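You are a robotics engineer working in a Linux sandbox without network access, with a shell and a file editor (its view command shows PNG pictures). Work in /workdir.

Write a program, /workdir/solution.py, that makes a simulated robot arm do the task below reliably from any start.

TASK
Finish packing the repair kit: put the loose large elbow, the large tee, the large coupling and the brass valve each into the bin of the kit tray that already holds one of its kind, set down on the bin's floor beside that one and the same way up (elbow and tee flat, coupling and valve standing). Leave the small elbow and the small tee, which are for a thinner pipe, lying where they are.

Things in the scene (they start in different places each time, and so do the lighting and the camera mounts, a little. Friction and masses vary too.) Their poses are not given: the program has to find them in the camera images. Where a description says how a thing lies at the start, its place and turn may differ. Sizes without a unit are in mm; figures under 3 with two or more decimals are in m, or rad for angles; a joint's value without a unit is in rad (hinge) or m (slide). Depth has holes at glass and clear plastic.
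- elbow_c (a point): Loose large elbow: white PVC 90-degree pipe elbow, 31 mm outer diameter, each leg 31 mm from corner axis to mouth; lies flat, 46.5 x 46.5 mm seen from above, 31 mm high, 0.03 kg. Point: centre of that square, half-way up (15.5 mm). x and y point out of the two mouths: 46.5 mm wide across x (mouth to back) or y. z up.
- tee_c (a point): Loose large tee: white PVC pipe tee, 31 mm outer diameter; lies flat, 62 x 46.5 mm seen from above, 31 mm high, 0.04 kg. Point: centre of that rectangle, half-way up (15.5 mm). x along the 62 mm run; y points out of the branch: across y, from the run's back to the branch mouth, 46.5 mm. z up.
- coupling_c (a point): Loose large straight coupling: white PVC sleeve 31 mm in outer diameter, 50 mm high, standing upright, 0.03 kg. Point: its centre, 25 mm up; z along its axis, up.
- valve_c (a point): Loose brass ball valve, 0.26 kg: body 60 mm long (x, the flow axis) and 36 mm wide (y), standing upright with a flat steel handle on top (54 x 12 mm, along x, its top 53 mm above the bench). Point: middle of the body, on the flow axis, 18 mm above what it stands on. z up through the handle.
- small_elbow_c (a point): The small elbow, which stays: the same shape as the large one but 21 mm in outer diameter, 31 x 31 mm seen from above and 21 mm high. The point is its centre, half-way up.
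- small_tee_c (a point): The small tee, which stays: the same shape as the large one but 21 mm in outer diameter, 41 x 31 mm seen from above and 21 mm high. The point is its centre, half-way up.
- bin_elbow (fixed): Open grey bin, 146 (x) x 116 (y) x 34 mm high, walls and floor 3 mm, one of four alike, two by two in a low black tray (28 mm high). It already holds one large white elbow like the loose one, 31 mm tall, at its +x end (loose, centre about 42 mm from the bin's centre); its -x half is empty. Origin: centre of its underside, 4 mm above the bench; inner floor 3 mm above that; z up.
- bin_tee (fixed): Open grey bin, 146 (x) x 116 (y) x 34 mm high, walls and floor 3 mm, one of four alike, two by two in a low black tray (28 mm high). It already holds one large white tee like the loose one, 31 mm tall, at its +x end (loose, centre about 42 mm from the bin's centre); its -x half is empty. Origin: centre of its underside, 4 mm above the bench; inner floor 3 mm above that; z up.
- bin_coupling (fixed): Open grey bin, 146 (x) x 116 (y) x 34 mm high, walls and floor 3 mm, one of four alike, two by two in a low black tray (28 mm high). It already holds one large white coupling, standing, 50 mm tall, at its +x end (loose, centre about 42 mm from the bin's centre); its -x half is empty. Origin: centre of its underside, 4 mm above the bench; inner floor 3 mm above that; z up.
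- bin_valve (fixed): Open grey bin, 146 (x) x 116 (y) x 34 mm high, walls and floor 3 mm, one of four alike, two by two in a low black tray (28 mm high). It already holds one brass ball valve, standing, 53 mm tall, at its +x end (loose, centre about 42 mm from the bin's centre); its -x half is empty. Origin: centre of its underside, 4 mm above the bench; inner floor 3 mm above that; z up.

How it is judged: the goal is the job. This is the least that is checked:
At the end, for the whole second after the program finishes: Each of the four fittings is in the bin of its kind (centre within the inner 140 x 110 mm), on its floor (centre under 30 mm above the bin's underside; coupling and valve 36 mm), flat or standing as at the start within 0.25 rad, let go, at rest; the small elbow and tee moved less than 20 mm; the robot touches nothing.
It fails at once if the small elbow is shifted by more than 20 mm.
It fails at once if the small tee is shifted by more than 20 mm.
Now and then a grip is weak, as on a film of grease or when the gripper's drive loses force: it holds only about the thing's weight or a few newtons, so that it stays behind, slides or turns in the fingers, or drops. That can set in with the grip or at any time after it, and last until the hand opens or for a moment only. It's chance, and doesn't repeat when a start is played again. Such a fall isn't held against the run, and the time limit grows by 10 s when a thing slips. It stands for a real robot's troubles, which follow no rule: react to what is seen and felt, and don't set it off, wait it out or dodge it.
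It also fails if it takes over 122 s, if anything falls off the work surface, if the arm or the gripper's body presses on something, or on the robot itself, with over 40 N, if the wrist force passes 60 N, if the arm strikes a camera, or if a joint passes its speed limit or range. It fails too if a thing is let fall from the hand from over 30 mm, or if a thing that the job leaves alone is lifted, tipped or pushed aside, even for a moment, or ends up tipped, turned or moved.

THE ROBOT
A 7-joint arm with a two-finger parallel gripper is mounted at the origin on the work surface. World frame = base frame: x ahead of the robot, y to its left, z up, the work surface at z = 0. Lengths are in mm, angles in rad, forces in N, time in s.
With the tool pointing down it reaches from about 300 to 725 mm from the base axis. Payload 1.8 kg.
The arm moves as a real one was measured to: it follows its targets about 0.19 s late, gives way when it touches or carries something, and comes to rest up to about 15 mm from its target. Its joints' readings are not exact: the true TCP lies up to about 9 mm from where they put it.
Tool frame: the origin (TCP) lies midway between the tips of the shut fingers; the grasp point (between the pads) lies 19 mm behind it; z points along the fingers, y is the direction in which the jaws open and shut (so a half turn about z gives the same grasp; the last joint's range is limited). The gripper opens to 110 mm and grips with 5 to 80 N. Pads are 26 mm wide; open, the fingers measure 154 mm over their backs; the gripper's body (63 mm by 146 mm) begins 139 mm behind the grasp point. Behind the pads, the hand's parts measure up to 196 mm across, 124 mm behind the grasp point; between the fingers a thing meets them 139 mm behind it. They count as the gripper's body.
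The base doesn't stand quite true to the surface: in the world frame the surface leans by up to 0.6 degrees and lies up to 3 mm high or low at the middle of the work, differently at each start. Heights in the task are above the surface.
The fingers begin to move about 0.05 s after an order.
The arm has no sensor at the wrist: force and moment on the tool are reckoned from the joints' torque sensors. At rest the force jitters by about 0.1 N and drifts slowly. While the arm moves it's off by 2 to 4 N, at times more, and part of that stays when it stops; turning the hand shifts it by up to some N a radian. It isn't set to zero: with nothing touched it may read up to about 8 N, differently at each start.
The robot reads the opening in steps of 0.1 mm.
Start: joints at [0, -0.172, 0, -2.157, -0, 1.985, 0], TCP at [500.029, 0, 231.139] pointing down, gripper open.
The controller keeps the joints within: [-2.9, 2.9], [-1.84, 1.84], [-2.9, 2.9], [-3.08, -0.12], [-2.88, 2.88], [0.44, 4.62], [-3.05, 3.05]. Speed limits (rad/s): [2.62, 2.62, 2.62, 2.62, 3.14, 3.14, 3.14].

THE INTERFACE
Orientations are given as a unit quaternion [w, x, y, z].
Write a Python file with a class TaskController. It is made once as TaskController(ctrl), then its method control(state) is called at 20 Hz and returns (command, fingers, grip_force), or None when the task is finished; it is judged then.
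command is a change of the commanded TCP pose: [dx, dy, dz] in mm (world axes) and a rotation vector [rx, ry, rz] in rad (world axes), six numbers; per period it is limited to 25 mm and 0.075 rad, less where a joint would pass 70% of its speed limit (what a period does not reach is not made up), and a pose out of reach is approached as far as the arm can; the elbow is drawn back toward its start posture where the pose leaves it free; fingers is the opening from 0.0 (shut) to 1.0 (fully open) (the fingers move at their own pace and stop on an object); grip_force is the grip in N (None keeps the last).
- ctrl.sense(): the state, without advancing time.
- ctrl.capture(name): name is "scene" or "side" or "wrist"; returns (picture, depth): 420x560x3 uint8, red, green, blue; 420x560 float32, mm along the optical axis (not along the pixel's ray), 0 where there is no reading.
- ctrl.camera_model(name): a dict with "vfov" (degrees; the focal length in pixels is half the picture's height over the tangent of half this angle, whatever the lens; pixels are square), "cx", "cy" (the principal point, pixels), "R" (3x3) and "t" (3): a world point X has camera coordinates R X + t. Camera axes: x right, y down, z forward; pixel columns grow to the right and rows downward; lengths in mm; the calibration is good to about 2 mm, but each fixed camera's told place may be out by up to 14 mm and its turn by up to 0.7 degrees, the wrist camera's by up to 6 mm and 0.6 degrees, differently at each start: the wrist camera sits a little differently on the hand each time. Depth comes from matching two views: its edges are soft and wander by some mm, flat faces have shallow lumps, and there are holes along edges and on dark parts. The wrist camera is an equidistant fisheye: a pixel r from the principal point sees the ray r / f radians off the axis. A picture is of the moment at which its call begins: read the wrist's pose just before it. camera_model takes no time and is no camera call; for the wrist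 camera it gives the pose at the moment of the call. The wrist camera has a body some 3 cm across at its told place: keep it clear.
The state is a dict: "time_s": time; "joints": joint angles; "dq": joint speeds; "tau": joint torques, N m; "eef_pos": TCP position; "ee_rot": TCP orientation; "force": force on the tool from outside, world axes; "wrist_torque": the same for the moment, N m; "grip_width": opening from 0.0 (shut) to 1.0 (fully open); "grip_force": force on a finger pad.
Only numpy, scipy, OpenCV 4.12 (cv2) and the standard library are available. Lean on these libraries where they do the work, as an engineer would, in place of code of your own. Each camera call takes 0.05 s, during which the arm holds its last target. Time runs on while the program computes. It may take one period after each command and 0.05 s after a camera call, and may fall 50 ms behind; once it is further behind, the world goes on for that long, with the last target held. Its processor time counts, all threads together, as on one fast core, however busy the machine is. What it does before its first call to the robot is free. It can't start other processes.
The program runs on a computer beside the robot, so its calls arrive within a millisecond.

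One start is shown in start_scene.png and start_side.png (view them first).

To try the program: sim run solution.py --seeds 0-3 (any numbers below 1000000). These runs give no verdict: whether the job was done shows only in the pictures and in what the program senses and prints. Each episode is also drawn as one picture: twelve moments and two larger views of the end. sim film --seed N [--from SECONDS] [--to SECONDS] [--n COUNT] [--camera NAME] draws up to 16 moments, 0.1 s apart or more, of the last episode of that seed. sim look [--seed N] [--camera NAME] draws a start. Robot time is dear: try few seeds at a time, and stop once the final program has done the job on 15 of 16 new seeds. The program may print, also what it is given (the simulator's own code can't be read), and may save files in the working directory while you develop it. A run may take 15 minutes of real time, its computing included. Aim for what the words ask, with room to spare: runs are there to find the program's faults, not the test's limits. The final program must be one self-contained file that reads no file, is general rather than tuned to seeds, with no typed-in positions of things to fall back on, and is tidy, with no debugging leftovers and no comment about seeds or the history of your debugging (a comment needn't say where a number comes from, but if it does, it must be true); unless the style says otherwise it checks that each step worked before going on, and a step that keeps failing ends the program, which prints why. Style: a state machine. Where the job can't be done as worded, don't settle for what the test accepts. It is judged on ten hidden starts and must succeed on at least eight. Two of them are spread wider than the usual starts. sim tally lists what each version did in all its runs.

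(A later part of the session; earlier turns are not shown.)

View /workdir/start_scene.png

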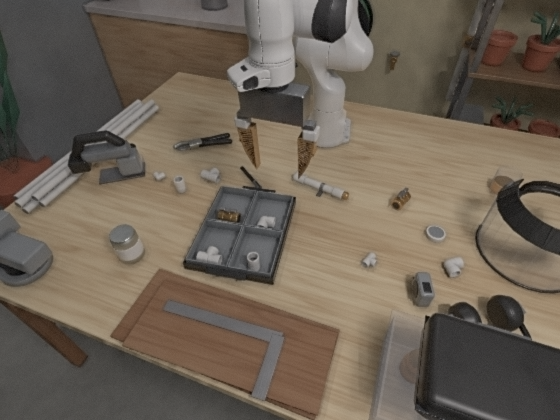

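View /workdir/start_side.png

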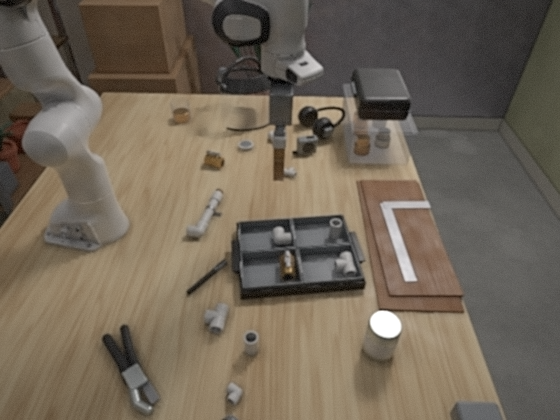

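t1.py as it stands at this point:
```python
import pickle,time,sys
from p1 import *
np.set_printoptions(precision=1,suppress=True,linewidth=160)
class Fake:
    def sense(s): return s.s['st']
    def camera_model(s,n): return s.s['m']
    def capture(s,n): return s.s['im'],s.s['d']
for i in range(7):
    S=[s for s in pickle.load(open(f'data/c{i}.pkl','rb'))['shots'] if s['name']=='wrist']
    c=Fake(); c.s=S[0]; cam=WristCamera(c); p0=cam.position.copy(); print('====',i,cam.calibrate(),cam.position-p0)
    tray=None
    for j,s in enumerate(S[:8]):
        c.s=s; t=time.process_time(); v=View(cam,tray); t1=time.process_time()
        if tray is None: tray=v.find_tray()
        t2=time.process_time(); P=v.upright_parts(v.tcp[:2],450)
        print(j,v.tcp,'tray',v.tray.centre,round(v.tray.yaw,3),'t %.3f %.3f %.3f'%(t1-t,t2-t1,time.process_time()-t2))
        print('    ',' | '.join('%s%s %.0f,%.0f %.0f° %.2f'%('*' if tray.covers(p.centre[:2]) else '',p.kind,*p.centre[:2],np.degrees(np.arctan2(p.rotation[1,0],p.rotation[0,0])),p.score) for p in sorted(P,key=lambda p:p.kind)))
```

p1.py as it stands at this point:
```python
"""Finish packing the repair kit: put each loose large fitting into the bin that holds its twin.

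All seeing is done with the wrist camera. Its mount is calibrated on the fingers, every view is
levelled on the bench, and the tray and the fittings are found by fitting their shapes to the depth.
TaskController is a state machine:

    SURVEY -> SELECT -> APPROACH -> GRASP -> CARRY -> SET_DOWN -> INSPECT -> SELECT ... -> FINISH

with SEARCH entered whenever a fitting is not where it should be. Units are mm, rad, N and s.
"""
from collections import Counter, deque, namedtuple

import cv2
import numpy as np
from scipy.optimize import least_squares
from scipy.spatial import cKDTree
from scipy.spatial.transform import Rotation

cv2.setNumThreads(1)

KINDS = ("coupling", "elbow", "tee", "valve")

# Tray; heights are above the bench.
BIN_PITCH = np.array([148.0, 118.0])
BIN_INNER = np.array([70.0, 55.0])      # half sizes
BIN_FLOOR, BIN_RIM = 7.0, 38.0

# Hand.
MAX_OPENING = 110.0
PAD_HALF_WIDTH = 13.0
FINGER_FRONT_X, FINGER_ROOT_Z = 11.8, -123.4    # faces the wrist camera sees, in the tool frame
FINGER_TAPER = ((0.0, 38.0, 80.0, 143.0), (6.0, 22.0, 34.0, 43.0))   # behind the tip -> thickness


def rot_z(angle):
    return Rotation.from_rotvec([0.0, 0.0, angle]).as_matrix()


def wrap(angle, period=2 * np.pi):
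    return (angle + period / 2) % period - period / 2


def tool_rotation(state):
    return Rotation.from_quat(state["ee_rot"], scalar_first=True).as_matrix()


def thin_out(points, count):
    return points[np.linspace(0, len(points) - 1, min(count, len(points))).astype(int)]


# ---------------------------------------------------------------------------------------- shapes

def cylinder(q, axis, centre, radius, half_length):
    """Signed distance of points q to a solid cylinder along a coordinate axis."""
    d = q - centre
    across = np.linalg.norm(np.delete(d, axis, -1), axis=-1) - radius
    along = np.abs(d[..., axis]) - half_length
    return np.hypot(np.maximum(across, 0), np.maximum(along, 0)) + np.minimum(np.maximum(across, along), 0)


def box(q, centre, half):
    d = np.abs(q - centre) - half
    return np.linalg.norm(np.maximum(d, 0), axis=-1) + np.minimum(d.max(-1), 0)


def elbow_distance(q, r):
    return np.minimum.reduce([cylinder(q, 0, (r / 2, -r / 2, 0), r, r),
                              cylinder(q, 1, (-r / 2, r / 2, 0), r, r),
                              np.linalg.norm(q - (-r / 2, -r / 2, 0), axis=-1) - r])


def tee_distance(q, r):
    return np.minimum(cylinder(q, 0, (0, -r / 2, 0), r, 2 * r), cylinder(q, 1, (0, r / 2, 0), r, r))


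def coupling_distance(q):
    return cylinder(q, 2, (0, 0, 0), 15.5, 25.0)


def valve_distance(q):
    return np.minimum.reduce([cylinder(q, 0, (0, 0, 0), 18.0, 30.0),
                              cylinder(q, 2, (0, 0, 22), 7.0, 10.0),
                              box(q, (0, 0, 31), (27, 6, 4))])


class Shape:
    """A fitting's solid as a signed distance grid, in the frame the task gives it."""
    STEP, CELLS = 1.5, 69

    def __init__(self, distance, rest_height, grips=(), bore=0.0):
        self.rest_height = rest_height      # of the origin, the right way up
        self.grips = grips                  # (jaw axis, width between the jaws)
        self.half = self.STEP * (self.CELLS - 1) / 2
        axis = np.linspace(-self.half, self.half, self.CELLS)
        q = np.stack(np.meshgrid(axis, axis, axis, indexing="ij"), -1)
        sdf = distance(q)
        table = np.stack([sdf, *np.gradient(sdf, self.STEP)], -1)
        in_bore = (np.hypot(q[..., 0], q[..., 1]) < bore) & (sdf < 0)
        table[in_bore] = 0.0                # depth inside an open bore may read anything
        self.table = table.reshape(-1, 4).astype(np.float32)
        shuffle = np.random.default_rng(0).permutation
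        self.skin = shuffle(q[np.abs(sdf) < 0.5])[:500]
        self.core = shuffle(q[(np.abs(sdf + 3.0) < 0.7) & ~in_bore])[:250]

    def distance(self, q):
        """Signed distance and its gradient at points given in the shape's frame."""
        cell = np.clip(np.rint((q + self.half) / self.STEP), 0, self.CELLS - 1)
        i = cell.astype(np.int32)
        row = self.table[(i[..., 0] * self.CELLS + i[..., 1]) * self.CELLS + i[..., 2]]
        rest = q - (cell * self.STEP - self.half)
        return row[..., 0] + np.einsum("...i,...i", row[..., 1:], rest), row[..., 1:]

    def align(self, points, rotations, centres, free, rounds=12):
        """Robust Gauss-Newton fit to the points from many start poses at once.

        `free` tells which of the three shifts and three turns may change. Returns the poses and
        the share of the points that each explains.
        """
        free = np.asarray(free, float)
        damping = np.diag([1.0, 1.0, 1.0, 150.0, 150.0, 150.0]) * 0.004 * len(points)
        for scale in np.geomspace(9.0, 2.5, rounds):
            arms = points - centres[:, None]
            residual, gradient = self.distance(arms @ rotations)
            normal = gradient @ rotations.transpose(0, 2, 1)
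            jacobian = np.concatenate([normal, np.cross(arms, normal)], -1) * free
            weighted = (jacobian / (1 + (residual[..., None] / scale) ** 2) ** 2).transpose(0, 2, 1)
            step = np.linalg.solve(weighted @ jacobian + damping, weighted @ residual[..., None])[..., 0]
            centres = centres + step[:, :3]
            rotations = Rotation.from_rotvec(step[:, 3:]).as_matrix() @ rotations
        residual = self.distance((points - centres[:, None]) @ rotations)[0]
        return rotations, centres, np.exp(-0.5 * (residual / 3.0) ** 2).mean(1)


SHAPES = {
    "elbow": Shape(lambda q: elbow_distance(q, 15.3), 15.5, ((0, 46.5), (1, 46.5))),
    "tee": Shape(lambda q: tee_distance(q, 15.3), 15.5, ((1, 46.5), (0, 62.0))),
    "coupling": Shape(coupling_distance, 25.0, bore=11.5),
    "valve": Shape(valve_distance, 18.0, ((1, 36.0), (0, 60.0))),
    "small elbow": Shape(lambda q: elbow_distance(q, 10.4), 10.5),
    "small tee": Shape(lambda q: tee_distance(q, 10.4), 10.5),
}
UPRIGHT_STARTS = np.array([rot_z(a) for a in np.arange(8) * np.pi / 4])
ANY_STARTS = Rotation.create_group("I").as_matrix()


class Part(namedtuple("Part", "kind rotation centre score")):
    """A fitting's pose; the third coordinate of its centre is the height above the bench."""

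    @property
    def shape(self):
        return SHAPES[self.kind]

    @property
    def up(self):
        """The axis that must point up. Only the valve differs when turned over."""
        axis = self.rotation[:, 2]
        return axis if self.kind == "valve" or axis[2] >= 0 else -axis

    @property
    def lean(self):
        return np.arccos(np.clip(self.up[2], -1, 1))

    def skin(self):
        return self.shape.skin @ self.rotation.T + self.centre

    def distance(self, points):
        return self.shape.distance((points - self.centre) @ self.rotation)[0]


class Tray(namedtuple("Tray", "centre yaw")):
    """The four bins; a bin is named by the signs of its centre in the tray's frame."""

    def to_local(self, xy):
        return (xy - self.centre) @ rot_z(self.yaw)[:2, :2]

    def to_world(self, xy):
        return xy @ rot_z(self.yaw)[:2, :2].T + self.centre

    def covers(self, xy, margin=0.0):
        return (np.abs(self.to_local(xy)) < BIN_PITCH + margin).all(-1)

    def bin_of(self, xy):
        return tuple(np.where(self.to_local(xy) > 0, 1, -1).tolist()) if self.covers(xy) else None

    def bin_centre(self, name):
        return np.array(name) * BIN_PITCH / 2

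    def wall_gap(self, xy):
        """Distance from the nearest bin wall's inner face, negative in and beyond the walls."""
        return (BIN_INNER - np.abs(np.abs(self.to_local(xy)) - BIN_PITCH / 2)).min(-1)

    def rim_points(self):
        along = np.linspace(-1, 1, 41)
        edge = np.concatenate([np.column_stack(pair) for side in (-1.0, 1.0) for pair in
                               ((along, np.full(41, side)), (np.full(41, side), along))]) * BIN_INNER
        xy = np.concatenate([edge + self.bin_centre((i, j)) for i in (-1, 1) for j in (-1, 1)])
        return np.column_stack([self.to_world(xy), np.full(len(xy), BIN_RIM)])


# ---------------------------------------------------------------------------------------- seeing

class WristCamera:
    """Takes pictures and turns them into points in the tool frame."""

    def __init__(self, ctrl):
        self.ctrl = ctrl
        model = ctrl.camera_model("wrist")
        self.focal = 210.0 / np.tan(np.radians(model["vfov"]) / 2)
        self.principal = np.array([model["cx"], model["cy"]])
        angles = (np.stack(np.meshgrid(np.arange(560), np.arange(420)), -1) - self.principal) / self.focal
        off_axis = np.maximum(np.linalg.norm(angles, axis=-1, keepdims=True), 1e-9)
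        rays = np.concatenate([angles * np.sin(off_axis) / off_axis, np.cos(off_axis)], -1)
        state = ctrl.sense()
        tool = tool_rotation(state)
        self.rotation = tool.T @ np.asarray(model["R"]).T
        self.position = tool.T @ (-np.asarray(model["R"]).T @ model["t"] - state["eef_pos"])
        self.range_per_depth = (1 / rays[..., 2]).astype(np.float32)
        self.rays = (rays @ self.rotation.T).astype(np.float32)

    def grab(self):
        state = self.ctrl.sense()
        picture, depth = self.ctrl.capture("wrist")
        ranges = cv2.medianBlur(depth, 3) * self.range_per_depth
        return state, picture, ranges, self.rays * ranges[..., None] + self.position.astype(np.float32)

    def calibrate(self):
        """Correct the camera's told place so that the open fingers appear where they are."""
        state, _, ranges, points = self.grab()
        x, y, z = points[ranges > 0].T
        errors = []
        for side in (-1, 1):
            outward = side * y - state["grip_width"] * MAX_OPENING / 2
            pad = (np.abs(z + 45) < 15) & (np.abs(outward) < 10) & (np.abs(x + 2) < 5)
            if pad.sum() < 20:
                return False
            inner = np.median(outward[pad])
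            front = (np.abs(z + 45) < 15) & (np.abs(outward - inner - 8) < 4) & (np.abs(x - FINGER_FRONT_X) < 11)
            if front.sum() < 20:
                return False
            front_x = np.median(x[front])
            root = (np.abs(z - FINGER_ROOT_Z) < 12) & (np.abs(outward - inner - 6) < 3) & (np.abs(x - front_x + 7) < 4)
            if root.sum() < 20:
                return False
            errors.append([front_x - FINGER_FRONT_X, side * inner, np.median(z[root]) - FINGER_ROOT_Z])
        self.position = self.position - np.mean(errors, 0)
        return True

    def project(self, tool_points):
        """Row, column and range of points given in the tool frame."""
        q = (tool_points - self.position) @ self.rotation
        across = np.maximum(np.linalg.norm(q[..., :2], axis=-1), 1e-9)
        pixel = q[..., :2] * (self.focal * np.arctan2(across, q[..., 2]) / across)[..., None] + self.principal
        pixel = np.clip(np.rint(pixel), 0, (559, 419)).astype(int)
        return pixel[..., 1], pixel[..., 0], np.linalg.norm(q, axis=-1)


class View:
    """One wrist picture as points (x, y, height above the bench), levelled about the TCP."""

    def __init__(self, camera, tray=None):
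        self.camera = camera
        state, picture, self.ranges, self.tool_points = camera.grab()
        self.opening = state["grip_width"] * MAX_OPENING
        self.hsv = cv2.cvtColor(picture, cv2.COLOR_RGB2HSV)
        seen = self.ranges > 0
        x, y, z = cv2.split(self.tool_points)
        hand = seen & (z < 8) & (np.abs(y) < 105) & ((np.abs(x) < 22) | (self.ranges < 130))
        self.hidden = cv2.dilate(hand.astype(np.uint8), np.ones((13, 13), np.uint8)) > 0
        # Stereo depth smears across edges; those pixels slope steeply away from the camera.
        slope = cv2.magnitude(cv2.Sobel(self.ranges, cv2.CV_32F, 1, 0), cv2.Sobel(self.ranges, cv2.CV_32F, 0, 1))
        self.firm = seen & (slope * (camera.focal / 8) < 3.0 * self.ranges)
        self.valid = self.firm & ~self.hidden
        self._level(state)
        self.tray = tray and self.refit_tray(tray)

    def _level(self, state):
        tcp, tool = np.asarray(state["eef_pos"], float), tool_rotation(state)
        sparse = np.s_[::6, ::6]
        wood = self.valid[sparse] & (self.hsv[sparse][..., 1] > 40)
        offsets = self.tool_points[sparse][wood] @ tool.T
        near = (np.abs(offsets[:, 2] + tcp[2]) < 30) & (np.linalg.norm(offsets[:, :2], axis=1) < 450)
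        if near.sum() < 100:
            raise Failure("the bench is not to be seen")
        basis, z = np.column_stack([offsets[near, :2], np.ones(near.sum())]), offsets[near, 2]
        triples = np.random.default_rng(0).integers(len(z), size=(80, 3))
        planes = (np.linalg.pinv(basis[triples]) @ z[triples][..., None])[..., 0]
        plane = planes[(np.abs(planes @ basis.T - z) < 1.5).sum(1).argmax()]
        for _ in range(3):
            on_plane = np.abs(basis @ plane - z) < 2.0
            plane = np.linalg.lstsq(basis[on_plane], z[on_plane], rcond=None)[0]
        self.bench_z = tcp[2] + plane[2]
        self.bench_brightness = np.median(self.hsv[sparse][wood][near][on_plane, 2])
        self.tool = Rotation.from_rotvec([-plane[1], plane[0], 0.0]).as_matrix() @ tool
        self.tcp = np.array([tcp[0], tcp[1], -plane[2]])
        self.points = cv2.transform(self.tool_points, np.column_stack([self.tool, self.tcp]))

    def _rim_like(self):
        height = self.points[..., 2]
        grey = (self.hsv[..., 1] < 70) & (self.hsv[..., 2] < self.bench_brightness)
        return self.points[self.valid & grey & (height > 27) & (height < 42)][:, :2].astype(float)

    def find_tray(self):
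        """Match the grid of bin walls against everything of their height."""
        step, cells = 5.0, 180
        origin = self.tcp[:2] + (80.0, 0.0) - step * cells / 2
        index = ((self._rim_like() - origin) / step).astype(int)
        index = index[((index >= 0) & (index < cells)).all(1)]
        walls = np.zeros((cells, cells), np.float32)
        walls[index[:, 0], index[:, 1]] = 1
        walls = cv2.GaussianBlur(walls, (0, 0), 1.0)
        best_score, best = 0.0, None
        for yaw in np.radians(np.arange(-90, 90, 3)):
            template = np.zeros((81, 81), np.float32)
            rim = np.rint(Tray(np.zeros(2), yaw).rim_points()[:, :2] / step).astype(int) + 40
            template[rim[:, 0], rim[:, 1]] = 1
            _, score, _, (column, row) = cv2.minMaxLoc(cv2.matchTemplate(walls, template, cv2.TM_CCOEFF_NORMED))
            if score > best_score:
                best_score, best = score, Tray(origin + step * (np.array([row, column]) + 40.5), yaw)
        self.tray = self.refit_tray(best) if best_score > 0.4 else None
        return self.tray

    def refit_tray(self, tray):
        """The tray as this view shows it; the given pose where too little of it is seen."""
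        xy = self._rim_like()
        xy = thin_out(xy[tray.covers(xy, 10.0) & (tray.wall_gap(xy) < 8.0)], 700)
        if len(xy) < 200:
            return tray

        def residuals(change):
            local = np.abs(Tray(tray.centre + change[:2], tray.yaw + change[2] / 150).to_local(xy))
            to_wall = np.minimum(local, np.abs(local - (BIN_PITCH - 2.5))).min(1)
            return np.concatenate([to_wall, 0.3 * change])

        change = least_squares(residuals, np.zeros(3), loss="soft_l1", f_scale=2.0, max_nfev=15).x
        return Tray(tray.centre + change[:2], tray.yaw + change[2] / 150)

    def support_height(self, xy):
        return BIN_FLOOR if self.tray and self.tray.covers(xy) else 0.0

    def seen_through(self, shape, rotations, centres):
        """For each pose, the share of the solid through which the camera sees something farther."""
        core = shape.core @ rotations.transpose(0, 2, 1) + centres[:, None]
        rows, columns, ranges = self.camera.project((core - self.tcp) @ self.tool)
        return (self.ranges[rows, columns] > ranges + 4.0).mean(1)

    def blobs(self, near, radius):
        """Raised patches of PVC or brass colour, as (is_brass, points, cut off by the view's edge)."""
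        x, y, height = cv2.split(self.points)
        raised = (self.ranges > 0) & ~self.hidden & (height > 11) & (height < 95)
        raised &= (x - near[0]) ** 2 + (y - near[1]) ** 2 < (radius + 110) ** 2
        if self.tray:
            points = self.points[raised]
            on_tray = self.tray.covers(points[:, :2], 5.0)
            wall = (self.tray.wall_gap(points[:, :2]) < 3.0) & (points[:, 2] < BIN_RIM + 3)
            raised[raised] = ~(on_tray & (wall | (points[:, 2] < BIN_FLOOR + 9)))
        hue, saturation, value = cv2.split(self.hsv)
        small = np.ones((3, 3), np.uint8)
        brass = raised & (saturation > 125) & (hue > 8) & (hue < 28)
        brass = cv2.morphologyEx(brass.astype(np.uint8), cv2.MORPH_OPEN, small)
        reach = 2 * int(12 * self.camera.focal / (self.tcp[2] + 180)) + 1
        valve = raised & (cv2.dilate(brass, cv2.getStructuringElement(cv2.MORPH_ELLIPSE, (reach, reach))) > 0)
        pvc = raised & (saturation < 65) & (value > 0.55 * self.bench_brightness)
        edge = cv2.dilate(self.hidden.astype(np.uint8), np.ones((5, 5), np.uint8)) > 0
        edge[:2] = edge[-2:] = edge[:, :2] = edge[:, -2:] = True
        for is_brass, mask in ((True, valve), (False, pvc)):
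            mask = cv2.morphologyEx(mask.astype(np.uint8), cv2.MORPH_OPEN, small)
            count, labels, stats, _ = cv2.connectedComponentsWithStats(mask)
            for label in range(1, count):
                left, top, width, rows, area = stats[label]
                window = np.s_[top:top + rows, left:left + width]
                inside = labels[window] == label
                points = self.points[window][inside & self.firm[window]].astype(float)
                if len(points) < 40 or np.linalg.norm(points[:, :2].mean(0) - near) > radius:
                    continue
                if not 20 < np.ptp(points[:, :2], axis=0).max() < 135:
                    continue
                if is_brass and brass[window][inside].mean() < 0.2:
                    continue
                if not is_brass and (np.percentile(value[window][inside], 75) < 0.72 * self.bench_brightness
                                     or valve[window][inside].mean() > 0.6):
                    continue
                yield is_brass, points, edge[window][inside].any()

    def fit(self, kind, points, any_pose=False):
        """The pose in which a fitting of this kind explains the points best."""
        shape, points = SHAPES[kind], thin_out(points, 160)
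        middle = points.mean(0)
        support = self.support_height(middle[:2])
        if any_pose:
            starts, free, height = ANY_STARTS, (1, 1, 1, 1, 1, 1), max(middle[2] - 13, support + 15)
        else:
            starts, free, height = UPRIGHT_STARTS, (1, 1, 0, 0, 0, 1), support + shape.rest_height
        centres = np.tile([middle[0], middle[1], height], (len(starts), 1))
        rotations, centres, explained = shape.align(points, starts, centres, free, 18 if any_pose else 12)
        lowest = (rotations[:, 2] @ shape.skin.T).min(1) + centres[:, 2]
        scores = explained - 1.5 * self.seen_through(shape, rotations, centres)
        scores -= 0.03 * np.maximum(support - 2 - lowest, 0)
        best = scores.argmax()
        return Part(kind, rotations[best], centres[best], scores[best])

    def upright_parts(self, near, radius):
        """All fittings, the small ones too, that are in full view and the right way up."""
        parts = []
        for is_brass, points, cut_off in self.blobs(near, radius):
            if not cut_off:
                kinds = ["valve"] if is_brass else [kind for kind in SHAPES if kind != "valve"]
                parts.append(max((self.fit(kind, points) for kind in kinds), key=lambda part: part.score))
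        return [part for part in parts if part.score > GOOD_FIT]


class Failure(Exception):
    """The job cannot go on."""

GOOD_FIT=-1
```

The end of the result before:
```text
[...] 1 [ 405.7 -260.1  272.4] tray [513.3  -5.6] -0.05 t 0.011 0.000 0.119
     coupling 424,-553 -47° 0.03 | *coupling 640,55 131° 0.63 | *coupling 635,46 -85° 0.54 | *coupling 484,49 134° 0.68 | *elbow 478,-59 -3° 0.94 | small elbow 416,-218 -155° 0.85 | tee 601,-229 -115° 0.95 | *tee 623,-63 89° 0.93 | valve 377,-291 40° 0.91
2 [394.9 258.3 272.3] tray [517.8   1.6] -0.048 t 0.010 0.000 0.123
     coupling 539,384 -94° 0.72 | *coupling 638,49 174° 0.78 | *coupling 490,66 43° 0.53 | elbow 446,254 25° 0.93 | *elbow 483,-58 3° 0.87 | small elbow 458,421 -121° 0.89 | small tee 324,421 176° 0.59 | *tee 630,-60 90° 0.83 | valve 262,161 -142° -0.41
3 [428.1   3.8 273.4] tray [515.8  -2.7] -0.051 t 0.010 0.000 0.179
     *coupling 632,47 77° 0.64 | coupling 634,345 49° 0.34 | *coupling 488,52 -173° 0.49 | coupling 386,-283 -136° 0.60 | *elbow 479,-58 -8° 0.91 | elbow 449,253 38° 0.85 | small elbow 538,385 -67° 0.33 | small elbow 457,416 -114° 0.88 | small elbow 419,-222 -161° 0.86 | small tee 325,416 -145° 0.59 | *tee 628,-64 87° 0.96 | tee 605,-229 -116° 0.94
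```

```bash
cd /workdir; cat > t2.py <<'E'
exec(open('t1.py').read().split('for i in range')[0])
V={0:[(633,-344),(672,-34)],1:[(590,336),(715,-75)],2:[(474,-175),(717,48)],3:[(318,-292),(488,-82)],4:[(632,-236),(488,62)],5:[(495,361),(693,-58)],6:[(377,-291),(487,53)]}
C={0:(524,-59),1:(342,-307),2:(457,427),3:(532,463),4:(494,302),5:(444,-177),6:(536,384)}
tiles=[];ct=[]
for i in range(7):
    S=[s for s in pickle.load(open(f'data/c{i}.pkl','rb'))['shots'] if s['name']=='wrist']
    c=Fake(); c.s=S[0]; cam=WristCamera(c); cam.calibrate()
    for j,s in enumerate(S[:4]):
        c.s=s; v=View(cam); P=v.points; wood=v.valid&(abs(P[...,2])<2)
        for xy in V[i]:
            k=v.valid&(np.linalg.norm(P[...,:2]-xy,axis=-1)<36)&(P[...,2]>18)&(P[...,2]<42)
            if k.sum()>150 and j<3: print(i,j,k.sum(),'H',np.percentile(v.hsv[k][:,0],[25,50,75]),'S',np.percentile(v.hsv[k][:,1],[25,50,75]),'V',np.percentile(v.hsv[k][:,2],[25,50,75]),'wood',np.median(v.hsv[wood],0))
        k=v.valid&(np.linalg.norm(P[...,:2]-C[i],axis=-1)<30)
        if k.sum()>200:
            Q=P[k]; cc=np.median(Q[Q[:,2]>38,:2],0) if (Q[:,2]>38).sum()>5 else C[i]; r=np.linalg.norm(Q[:,:2]-cc,axis=1); im=np.zeros((260,160,3),np.uint8)
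            cv2.rectangle(im,(0,250-200),(62,250),(0,0,200))
            for a,b,cl in zip(r,Q[:,2],s['im'][k]): cv2.circle(im,(int(a*4),int(250-b*4)),1,tuple(int(x) for x in cl[::-1]),-1)
            ct.append(im)
cv2.imwrite('v.png',np.vstack([np.hstack(ct[:8]),np.hstack(ct[8:16])]))
E
python3 t2.py
```

View /workdir/v.png

```text
0 0 639 H [17. 17. 17.] S [109. 118. 131.] V [ 94. 121. 149.] wood [ 19.  75. 159.]
0 0 467 H [16. 16. 16.] S [ 22. 104. 112.] V [ 85. 102. 108.] wood [ 19.  75. 159.]
0 1 551 H [17. 17. 17.] S [107.  118.  135.5] V [ 90. 117. 159.] wood [ 19.  75. 152.]
0 1 485 H [15. 16. 16.] S [ 30. 101. 112.] V [ 75.  94. 104.] wood [ 19.  75. 152.]
0 2 481 H [17. 17. 17.] S [105. 117. 131.] V [125. 157. 179.] wood [ 19.  75. 148.]
0 2 638 H [12. 16. 17.] S [ 17.   88.5 117. ] V [ 52.2  80.  140.8] wood [ 19.  75. 148.]
1 0 354 H [17. 17. 18.] S [126. 136. 144.] V [ 84.2 106.  112. ] wood [ 19.  76. 165.]
1 0 771 H [15. 18. 19.] S [  9.  79. 116.] V [ 59.  97. 160.] wood [ 19.  76. 165.]
1 1 558 H [15. 18. 19.] S [  9.2  65.  119.8] V [46. 65. 87.] wood [ 19.  76. 149.]
1 2 409 H [18. 18. 18.] S [115. 126. 136.] V [ 99. 115. 123.] wood [ 19.  76. 145.]
1 2 570 H [18. 18. 19.] S [ 45.2  98.  119. ] V [ 47.   78.  144.8] wood [ 19.  76. 145.]
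2 0 489 H [18. 18. 19.] S [114. 128. 143.] V [130. 151. 176.] wood [ 17.  79. 163.]
2 0 677 H [ 18.  19. 135.] S [  7. 107. 129.] V [ 75.  98. 112.] wood [ 17.  79. 163.]
2 1 411 H [17. 18. 18.] S [134.5 144.  151. ] V [75. 82. 91.] wood [ 17.  78. 153.]
2 1 471 H [17. 19. 21.] S [ 10.  82. 119.] V [ 54.  68. 118.] wood [ 17.  78. 153.]
2 2 423 H [18. 18. 19.] S [111. 141. 165.] V [ 80.  110.  194.5] wood [ 17.  77. 153.]
2 2 481 H [18. 19. 19.] S [ 10. 111. 130.] V [59. 72. 85.] wood [ 17.  77. 153.]
3 0 417 H [18. 19. 19.] S [ 98. 120. 127.] V [ 85.  95. 104.] wood [ 17.  78. 156.]
3 1 416 H [17. 18. 18.] S [129. 139. 145.] V [ 96. 100. 105.] wood [ 17.  78. 150.]
3 1 390 H [17. 18. 18.] S [ 43.5 108.  121.8] V [69. 80. 98.] wood [ 17.  78. 150.]
3 2 328 H [18. 18. 19.] S [ 66.8  98.5 115. ] V [54.8 61.  69. ] wood [ 17.  78. 138.]
4 0 644 H [17. 17. 18.] S [123. 135. 142.] V [117. 129. 138.] wood [ 18.  74. 167.]
4 0 487 H [18. 18. 60.] S [ 11.  121.  130.5] V [ 84.  93. 112.] wood [ 18.  74. 167.]
4 1 469 H [17. 17. 17.] S [127. 138. 145.] V [86. 94. 99.] wood [ 18.  75. 153.]
4 1 381 H [18. 19. 60.] S [ 20.  94. 123.] V [45. 73. 84.] wood [ 18.  75. 153.]
4 2 283 H [18. 18. 60.] S [  7. 112. 123.] V [71.  80.  87.5] wood [ 18.  74. 147.]
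5 0 508 H [18. 19. 20.] S [123. 134. 149.] V [ 85.  99. 108.] wood [ 16.  79. 153.]
5 0 395 H [75. 90. 90.] S [ 5.  9. 13.] V [42. 52. 65.] wood [ 16.  79. 153.]
5 1 244 H [60.  82.5 90. ] S [3.  4.  8.2] V [54. 77. 81.] wood [ 16.  78. 143.]
5 2 469 H [18. 19. 19.] S [114. 135. 143.] V [74. 81. 89.] wood [ 16.  78. 143.]
5 2 161 H [60. 60. 90.] S [3. 6. 9.] V [52. 72. 78.] wood [ 16.  78. 143.]
6 0 504 H [19. 19. 20.] S [ 82.8 118.  126. ] V [65. 73. 88.] wood [ 16.  79. 170.]
6 1 371 H [16. 17. 17.] S [133. 141. 148.] V [ 84.  91. 101.] wood [ 16.  78. 156.]
6 1 314 H [18. 19. 20.] S [ 40.   91.  107.8] V [55.  64.  88.8] wood [ 16.  78. 156.]
6 2 238 H [17. 18. 18.] S [105.  142.5 167.8] V [ 93. 108. 195.] wood [ 16.  79. 147.]
6 2 269 H [18. 19. 19.] S [ 74. 108. 122.] V [73. 86. 95.] wood [ 16.  79. 147.]
```

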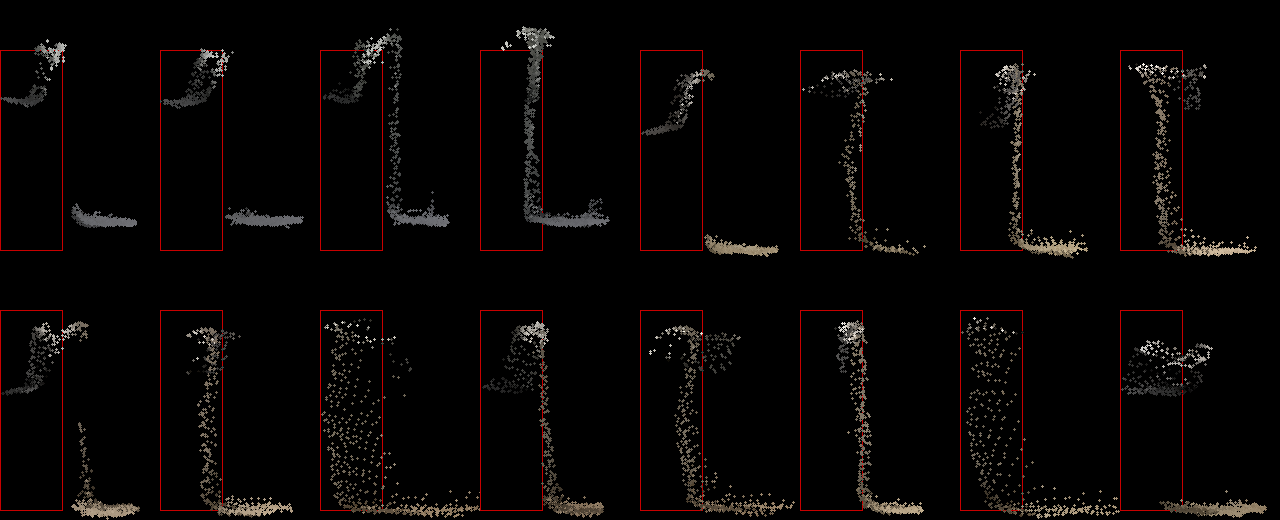

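```bash
cd /workdir; python3 - <<'E'
s=open('p1.py').read()
s=s.replace('''        in_bore = (np.hypot(q[..., 0], q[..., 1]) < bore) & (sdf < 0)
        table[in_bore] = 0.0                # depth inside an open bore may read anything
''','''        blurred = blurred(q) & (sdf < 0) if blurred else np.zeros(sdf.shape, bool)
        table[blurred] = 0.0                # the depth may read anything here
''').replace('& ~in_bore]','& ~blurred]').replace('bore=0.0','blurred=None').replace('bore=11.5','blurred=coupling_bore')
s=s.replace('''def valve_distance''','''def coupling_bore(q):
    """The bore and the thin rims, which the depth camera rounds off."""
    return np.hypot(q[..., 0], q[..., 1]) < np.where(np.abs(q[..., 2]) > 16, 13.5, 11.0)


def valve_distance''')
s=s.replace("self.bench_brightness = np.median(self.hsv[sparse][wood][near][on_plane, 2])","_, self.bench_saturation, self.bench_brightness = np.median(self.hsv[sparse][wood][near][on_plane], 0)")
s=s.replace("(saturation > 125) & (hue > 8)","(saturation > 1.35 * self.bench_saturation) & (hue > 8)")
s=s.replace("pvc = raised & (saturation < 65) & (value > 0.55 * self.bench_brightness)","pvc = raised & (saturation < 1.2 * self.bench_saturation) & (value > 0.4 * self.bench_brightness)")
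s=s.replace("len(points) < 40","len(points) < 30").replace("np.percentile(value[window][inside], 75) < 0.72","np.percentile(value[window][inside], 90) < 0.75").replace("GOOD_FIT=-1","GOOD_FIT=.3")
open('p1.py','w').write(s)
E
OMP_NUM_THREADS=1 python3 t1.py
```

```text
==== 0 True [2.7 3.4 0.2]
0 [500.6   0.  228.7] tray [549.5   9.2] 0.182 t 0.007 0.038 0.130
     *coupling 674,-26 -45° 0.65 | coupling 650,383 -40° 0.44 | *coupling 525,-59 99° 0.86 | *elbow 506,69 9° 0.96 | elbow 494,268 47° 0.88 | small tee 460,-423 -179° 0.92 | *tee 654,85 104° 0.93 | *valve 674,-23 99° 0.88 | valve 637,-344 -131° 0.90
1 [457.3   0.  257.5] tray [549.4   8.6] 0.18 t 0.011 0.000 0.114
     *coupling 534,-69 87° 0.37 | *elbow 508,67 13° 0.94 | elbow 493,268 57° 0.86 | small elbow 464,-418 56° 0.90 | small tee 366,439 12° 0.65 | *tee 654,84 104° 0.94 | *valve 674,-25 -76° 0.88 | valve 639,-344 -129° 0.88
2 [ 449.4 -270.1  255.4] tray [545.8   6.6] 0.184 t 0.012 0.000 0.086
     *coupling 527,-61 145° 0.89 | coupling 287,-328 -93° 0.94 | *elbow 504,68 11° 0.92 | small tee 457,-424 -176° 0.96 | *tee 650,86 109° 0.90 | *valve 670,-26 104° 0.87 | valve 632,-347 52° 0.88
3 [ 447.7 -271.7  133.4] tray [544.4   7.9] 0.187 t 0.011 0.000 0.044
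     *coupling 523,-59 2° 0.95 | small tee 459,-422 -176° 0.97 | valve 636,-342 -132° 0.94 | *valve 669,-23 -81° 0.92
4 [ 448.  -271.1  133.4] tray [541.8   8.7] 0.2 t 0.011 0.000 0.040
     small tee 460,-423 180° 0.98 | valve 633,-344 51° 0.93
5 [452.2 272.5 255.3] tray [551.2  12.6] 0.181 t 0.010 0.000 0.097
     *coupling 530,-56 21° 0.91 | elbow 495,269 50° 0.95 | *elbow 511,68 17° 0.91 | small elbow 360,246 113° 0.96 | *tee 658,87 103° 0.90 | tee 372,338 42° 0.96 | *valve 676,-21 103° 0.88
6 [447.5 270.9 133.8] tray [551.2  15.9] 0.184 t 0.011 0.000 0.071
     elbow 495,271 51° 0.98 | *elbow 509,72 12° 0.90 | small elbow 359,248 119° 0.97 | *tee 656,90 106° 0.94 | *valve 677,-17 -77° 0.89
7 [497.4   3.6 136.3] tray [549.6  10.9] 0.183 t 0.011 0.000 0.056
     *coupling 528,-56 102° 0.94 | elbow 492,270 56° 0.93 | *tee 653,87 106° 0.96 | *valve 674,-22 104° 0.93
==== 1 True [-1.5 -0.9 -4.4]
0 [500.6  -0.  223.2] tray [602.1  -3.8] -0.164 t 0.006 0.035 0.073
     *coupling 724,40 93° 0.67 | *elbow 562,-61 -2° 0.90 | small elbow 547,-247 -42° 0.90 | *tee 581,66 78° 0.93 | *valve 706,-77 83° 0.82 | valve 589,336 97° 0.87
1 [ 405.7 -260.1  269.4] tray [596.9  -8.2] -0.167 t 0.011 0.000 0.087
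     *coupling 720,35 132° 0.85 | elbow 539,-477 61° 0.76 | *elbow 557,-62 -9° 0.91 | small elbow 543,-245 -61° 0.92 | *tee 576,61 75° 0.91 | *valve 702,-81 -95° 0.87
2 [394.9 258.3 271.1] tray [602.2   1.6] -0.166 t 0.011 0.000 0.106
     *coupling 727,40 -49° 0.91 | *elbow 566,-59 6° 0.84 | small tee 415,246 165° 0.92 | small tee 331,438 -172° 0.57 | *tee 582,67 78° 0.86 | valve 595,341 -87° 0.80 | *valve 709,-74 -94° 0.88
3 [428.1   3.8 271.4] tray [599.6  -4.3] -0.166 t 0.010 0.000 0.137
     coupling 551,408 86° 0.42 | coupling 342,-307 130° 0.94 | *elbow 561,-61 -17° 0.90 | small elbow 546,-248 -41° 0.93 | small elbow 413,244 40° 0.90 | small tee 332,431 -134° 0.62 | small tee 293,-430 -118° 0.35 | *tee 582,65 77° 0.92 | valve 590,335 -86° 0.89
==== 2 True [-4.2 -2.3 -2.9]
0 [500.6   0.  229.9] tray [594.2  10.7] -0.092 t 0.006 0.035 0.144
     *coupling 567,68 96° 0.91 | coupling 456,428 54° 0.95 | *elbow 705,-64 -4° 0.95 | elbow 474,245 -20° 0.92 | small elbow 536,-277 -150° 0.93 | *tee 557,-41 78° 0.94 | tee 427,-333 80° 0.91 | *valve 715,58 -97° 0.91
1 [ 405.8 -260.1  279.7] tray [592.2   6.5] -0.096 t 0.011 0.000 0.086
     *coupling 566,66 132° 0.92 | *elbow 704,-66 -8° 0.93 | small tee 536,-275 -1° 0.94 | *tee 556,-42 80° 0.91 | tee 425,-334 82° 0.91 | *valve 714,53 79° 0.86 | valve 473,-177 19° 0.87
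2 [395.  258.3 276.3] tray [593.3  11.8] -0.096 t 0.010 0.000 0.101
     coupling 455,426 136° 0.87 | *coupling 567,68 -43° 0.90 | *elbow 706,-65 7° 0.88 | elbow 475,244 -21° 0.92 | small elbow 391,284 -94° 0.92 | *tee 558,-42 81° 0.88 | *valve 714,56 81° 0.90 | valve 474,-175 -163° 0.86
3 [428.1   3.8 278.9] tray [592.5   8.8] -0.093 t 0.011 0.000 0.138
     coupling 571,339 89° 0.31 | *coupling 566,64 -86° 0.87 | coupling 459,426 91° 0.94 | elbow 476,242 -15° 0.92 | small elbow 535,-278 -136° 0.93 | small elbow 391,286 -114° 0.72 | *tee 557,-43 76° 0.94 | tee 427,-333 84° 0.92 | valve 473,-177 22° 0.88
==== 3 True [ 0.3 -0.8  1.9]
0 [500.6   0.  230.9] tray [520.7 -26.2] 0.034 t 0.006 0.034 0.128
     *coupling 638,-85 90° 0.74 | *elbow 636,35 5° 0.95 | small elbow 503,-299 -41° 0.89 | small elbow 434,-443 -47° 0.90 | tee 542,374 -125° 0.87 | *tee 485,35 94° 0.96 | *valve 489,-85 92° 0.91
1 [ 405.8 -260.1  280. ] tray [517.1 -29.3] 0.025 t 0.010 0.000 0.110
     *coupling 634,-89 -45° 0.92 | *elbow 632,33 4° 0.92 | small elbow 501,-298 -32° 0.96 | small tee 426,-444 91° 0.95 | *tee 667,-26 -42° 0.35 | *tee 483,34 95° 0.89 | *valve 485,-86 99° 0.89 | valve 318,-293 73° 0.90
2 [394.9 258.3 279.8] tray [520.9 -24.3] 0.031 t 0.010 0.000 0.122
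     coupling 535,460 -129° 0.72 | *coupling 638,-87 -57° 0.89 | *coupling 491,-78 -179° 0.74 | *elbow 635,34 7° 0.91 | elbow 447,232 44° 0.92 | small tee 328,445 175° 0.63 | tee 543,374 -124° 0.95 | *tee 487,35 94° 0.95
3 [428.1   3.8 280.5] tray [519.3 -27.7] 0.033 t 0.010 0.000 0.137
     *coupling 636,-86 96° 0.86 | *elbow 634,33 5° 0.96 | elbow 445,231 37° 0.87 | small elbow 501,-300 -32° 0.81 | small elbow 434,-444 -51° 0.93 | tee 540,373 -124° 0.92 | *tee 485,35 94° 0.96 | *valve 489,-85 -86° 0.89
==== 4 True [ 4.7 -1.6 -1.5]
0 [500.6  -0.  228.4] tray [509.6   9.5] -0.169 t 0.005 0.033 0.171
     *coupling 617,-64 -7° 0.83 | coupling 492,301 170° 0.86 | *coupling 488,68 143° 0.65 | *elbow 470,-40 -1° 0.93 | elbow 448,-380 -135° 0.97 | small elbow 565,227 90° 0.93 | small elbow 447,385 105° 0.86 | *tee 633,51 77° 0.96 | tee 487,-214 -91° 0.88 | valve 633,-234 143° 0.94 | *valve 488,73 80° 0.89
1 [ 405.8 -260.1  277.7] tray [508.1   4.5] -0.171 t 0.010 0.000 0.085
     *coupling 610,-68 173° 0.91 | elbow 447,-383 -143° 0.94 | *elbow 467,-43 -5° 0.93 | *tee 632,49 82° 0.83 | tee 485,-215 -94° 0.96 | valve 632,-239 -34° 0.88 | *valve 486,67 -97° 0.85
2 [394.9 258.3 275.2] tray [508.7  12. ] -0.176 t 0.010 0.000 0.108
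     coupling 497,304 -56° 0.85 | *coupling 614,-64 -12° 0.96 | *elbow 467,-39 -2° 0.81 | small elbow 563,229 71° 0.86 | small tee 448,383 -105° 0.93 | small tee 368,453 -144° 0.59 | *tee 633,50 75° 0.89 | *valve 488,72 79° 0.87
3 [428.1   3.8 277.3] tray [508.8   7.9] -0.177 t 0.010 0.000 0.171
     *coupling 611,-70 -133° 0.75 | coupling 494,302 -48° 0.94 | *elbow 468,-41 -10° 0.92 | elbow 447,-381 -133° 0.86 | small elbow 566,228 90° 0.83 | small elbow 446,381 116° 0.94 | small tee 370,449 -100° 0.65 | *tee 634,47 77° 0.86 | tee 487,-217 -93° 0.95 | valve 632,-235 -33° 0.88 | *valve 487,72 -101° 0.88
==== 5 True [0.4 0.8 1. ]
0 [500.6  -0.  226.8] tray [583.9  16.6] -0.106 t 0.006 0.034 0.127
     *coupling 692,-56 138° 0.82 | *elbow 558,74 -7° 0.94 | elbow 480,216 -160° 0.87 | small elbow 526,-298 -46° 0.95 | small elbow 516,-428 -81° 0.90 | *tee 705,68 82° 0.96 | tee 593,278 -80° 0.94 | *valve 546,-43 78° 0.91 | valve 491,361 -6° 0.81
1 [ 405.8 -260.1  276.8] tray [579.4  13.5] -0.106 t 0.011 0.000 0.094
     *coupling 687,-57 -83° 0.86 | coupling 441,-178 -37° 0.80 | *elbow 554,73 -6° 0.92 | small elbow 521,-296 -54° 0.96 | small tee 507,-427 62° 0.94 | *tee 702,70 87° 0.88 | *valve 542,-45 76° 0.88
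2 [395.  258.3 273.7] tray [585.   19.4] -0.108 t 0.011 0.000 0.099
     *coupling 699,-55 14° 0.75 | coupling 446,-176 -133° 0.95 | *elbow 560,75 -3° 0.96 | elbow 483,216 -163° 0.92 | *tee 709,70 82° 0.85 | tee 596,278 -81° 0.96 | valve 500,361 -10° 0.91 | *valve 549,-42 -101° 0.90
3 [428.1   3.8 276. ] tray [582.1  15.5] -0.107 t 0.010 0.000 0.102
     coupling 440,-177 37° 0.89 | *elbow 558,74 -7° 0.95 | elbow 480,215 -159° 0.92 | small elbow 526,-299 -40° 0.87 | small elbow 514,-427 -78° 0.92 | tee 594,275 -76° 0.91 | *valve 546,-40 -101° 0.89 | valve 493,359 -14° 0.85
==== 6 True [ 0.8 -2.8  4. ]
0 [500.6   0.  225.2] tray [516.5  -1.5] -0.049 t 0.007 0.035 0.128
     *coupling 635,46 -130° 0.69 | coupling 631,348 4° 0.38 | coupling 529,382 -42° 0.60 | *coupling 488,55 134° 0.65 | *elbow 479,-57 -5° 0.90 | small elbow 456,418 -127° 0.89 | *tee 627,-61 88° 0.95 | tee 607,-228 -112° 0.89 | *valve 486,59 -95° 0.91
1 [ 405.7 -260.1  272.4] tray [513.3  -5.6] -0.05 t 0.011 0.000 0.112
     *coupling 635,46 97° 0.62 | *coupling 482,51 136° 0.71 | *elbow 478,-59 -3° 0.94 | small elbow 416,-218 -155° 0.86 | tee 601,-229 -115° 0.95 | *tee 624,-64 88° 0.92 | valve 377,-291 40° 0.89
2 [394.9 258.3 272.3] tray [517.8   1.6] -0.048 t 0.010 0.000 0.114
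     coupling 540,383 -43° 0.91 | *coupling 637,49 5° 0.93 | elbow 446,254 26° 0.94 | *elbow 482,-58 -0° 0.86 | small elbow 458,421 -125° 0.90 | small tee 324,421 173° 0.60 | *tee 630,-61 90° 0.84 | *valve 488,62 84° 0.85
3 [428.1   3.8 273.4] tray [515.8  -2.7] -0.051 t 0.010 0.000 0.176
     *coupling 631,47 173° 0.72 | coupling 635,344 -46° 0.37 | coupling 386,-283 -66° 0.75 | *elbow 480,-59 -6° 0.94 | elbow 449,253 38° 0.85 | small elbow 457,416 -114° 0.88 | small elbow 419,-222 -161° 0.86 | small tee 324,415 -176° 0.60 | *tee 628,-64 86° 0.96 | tee 605,-229 -116° 0.94 | valve 381,-288 43° 0.90
```

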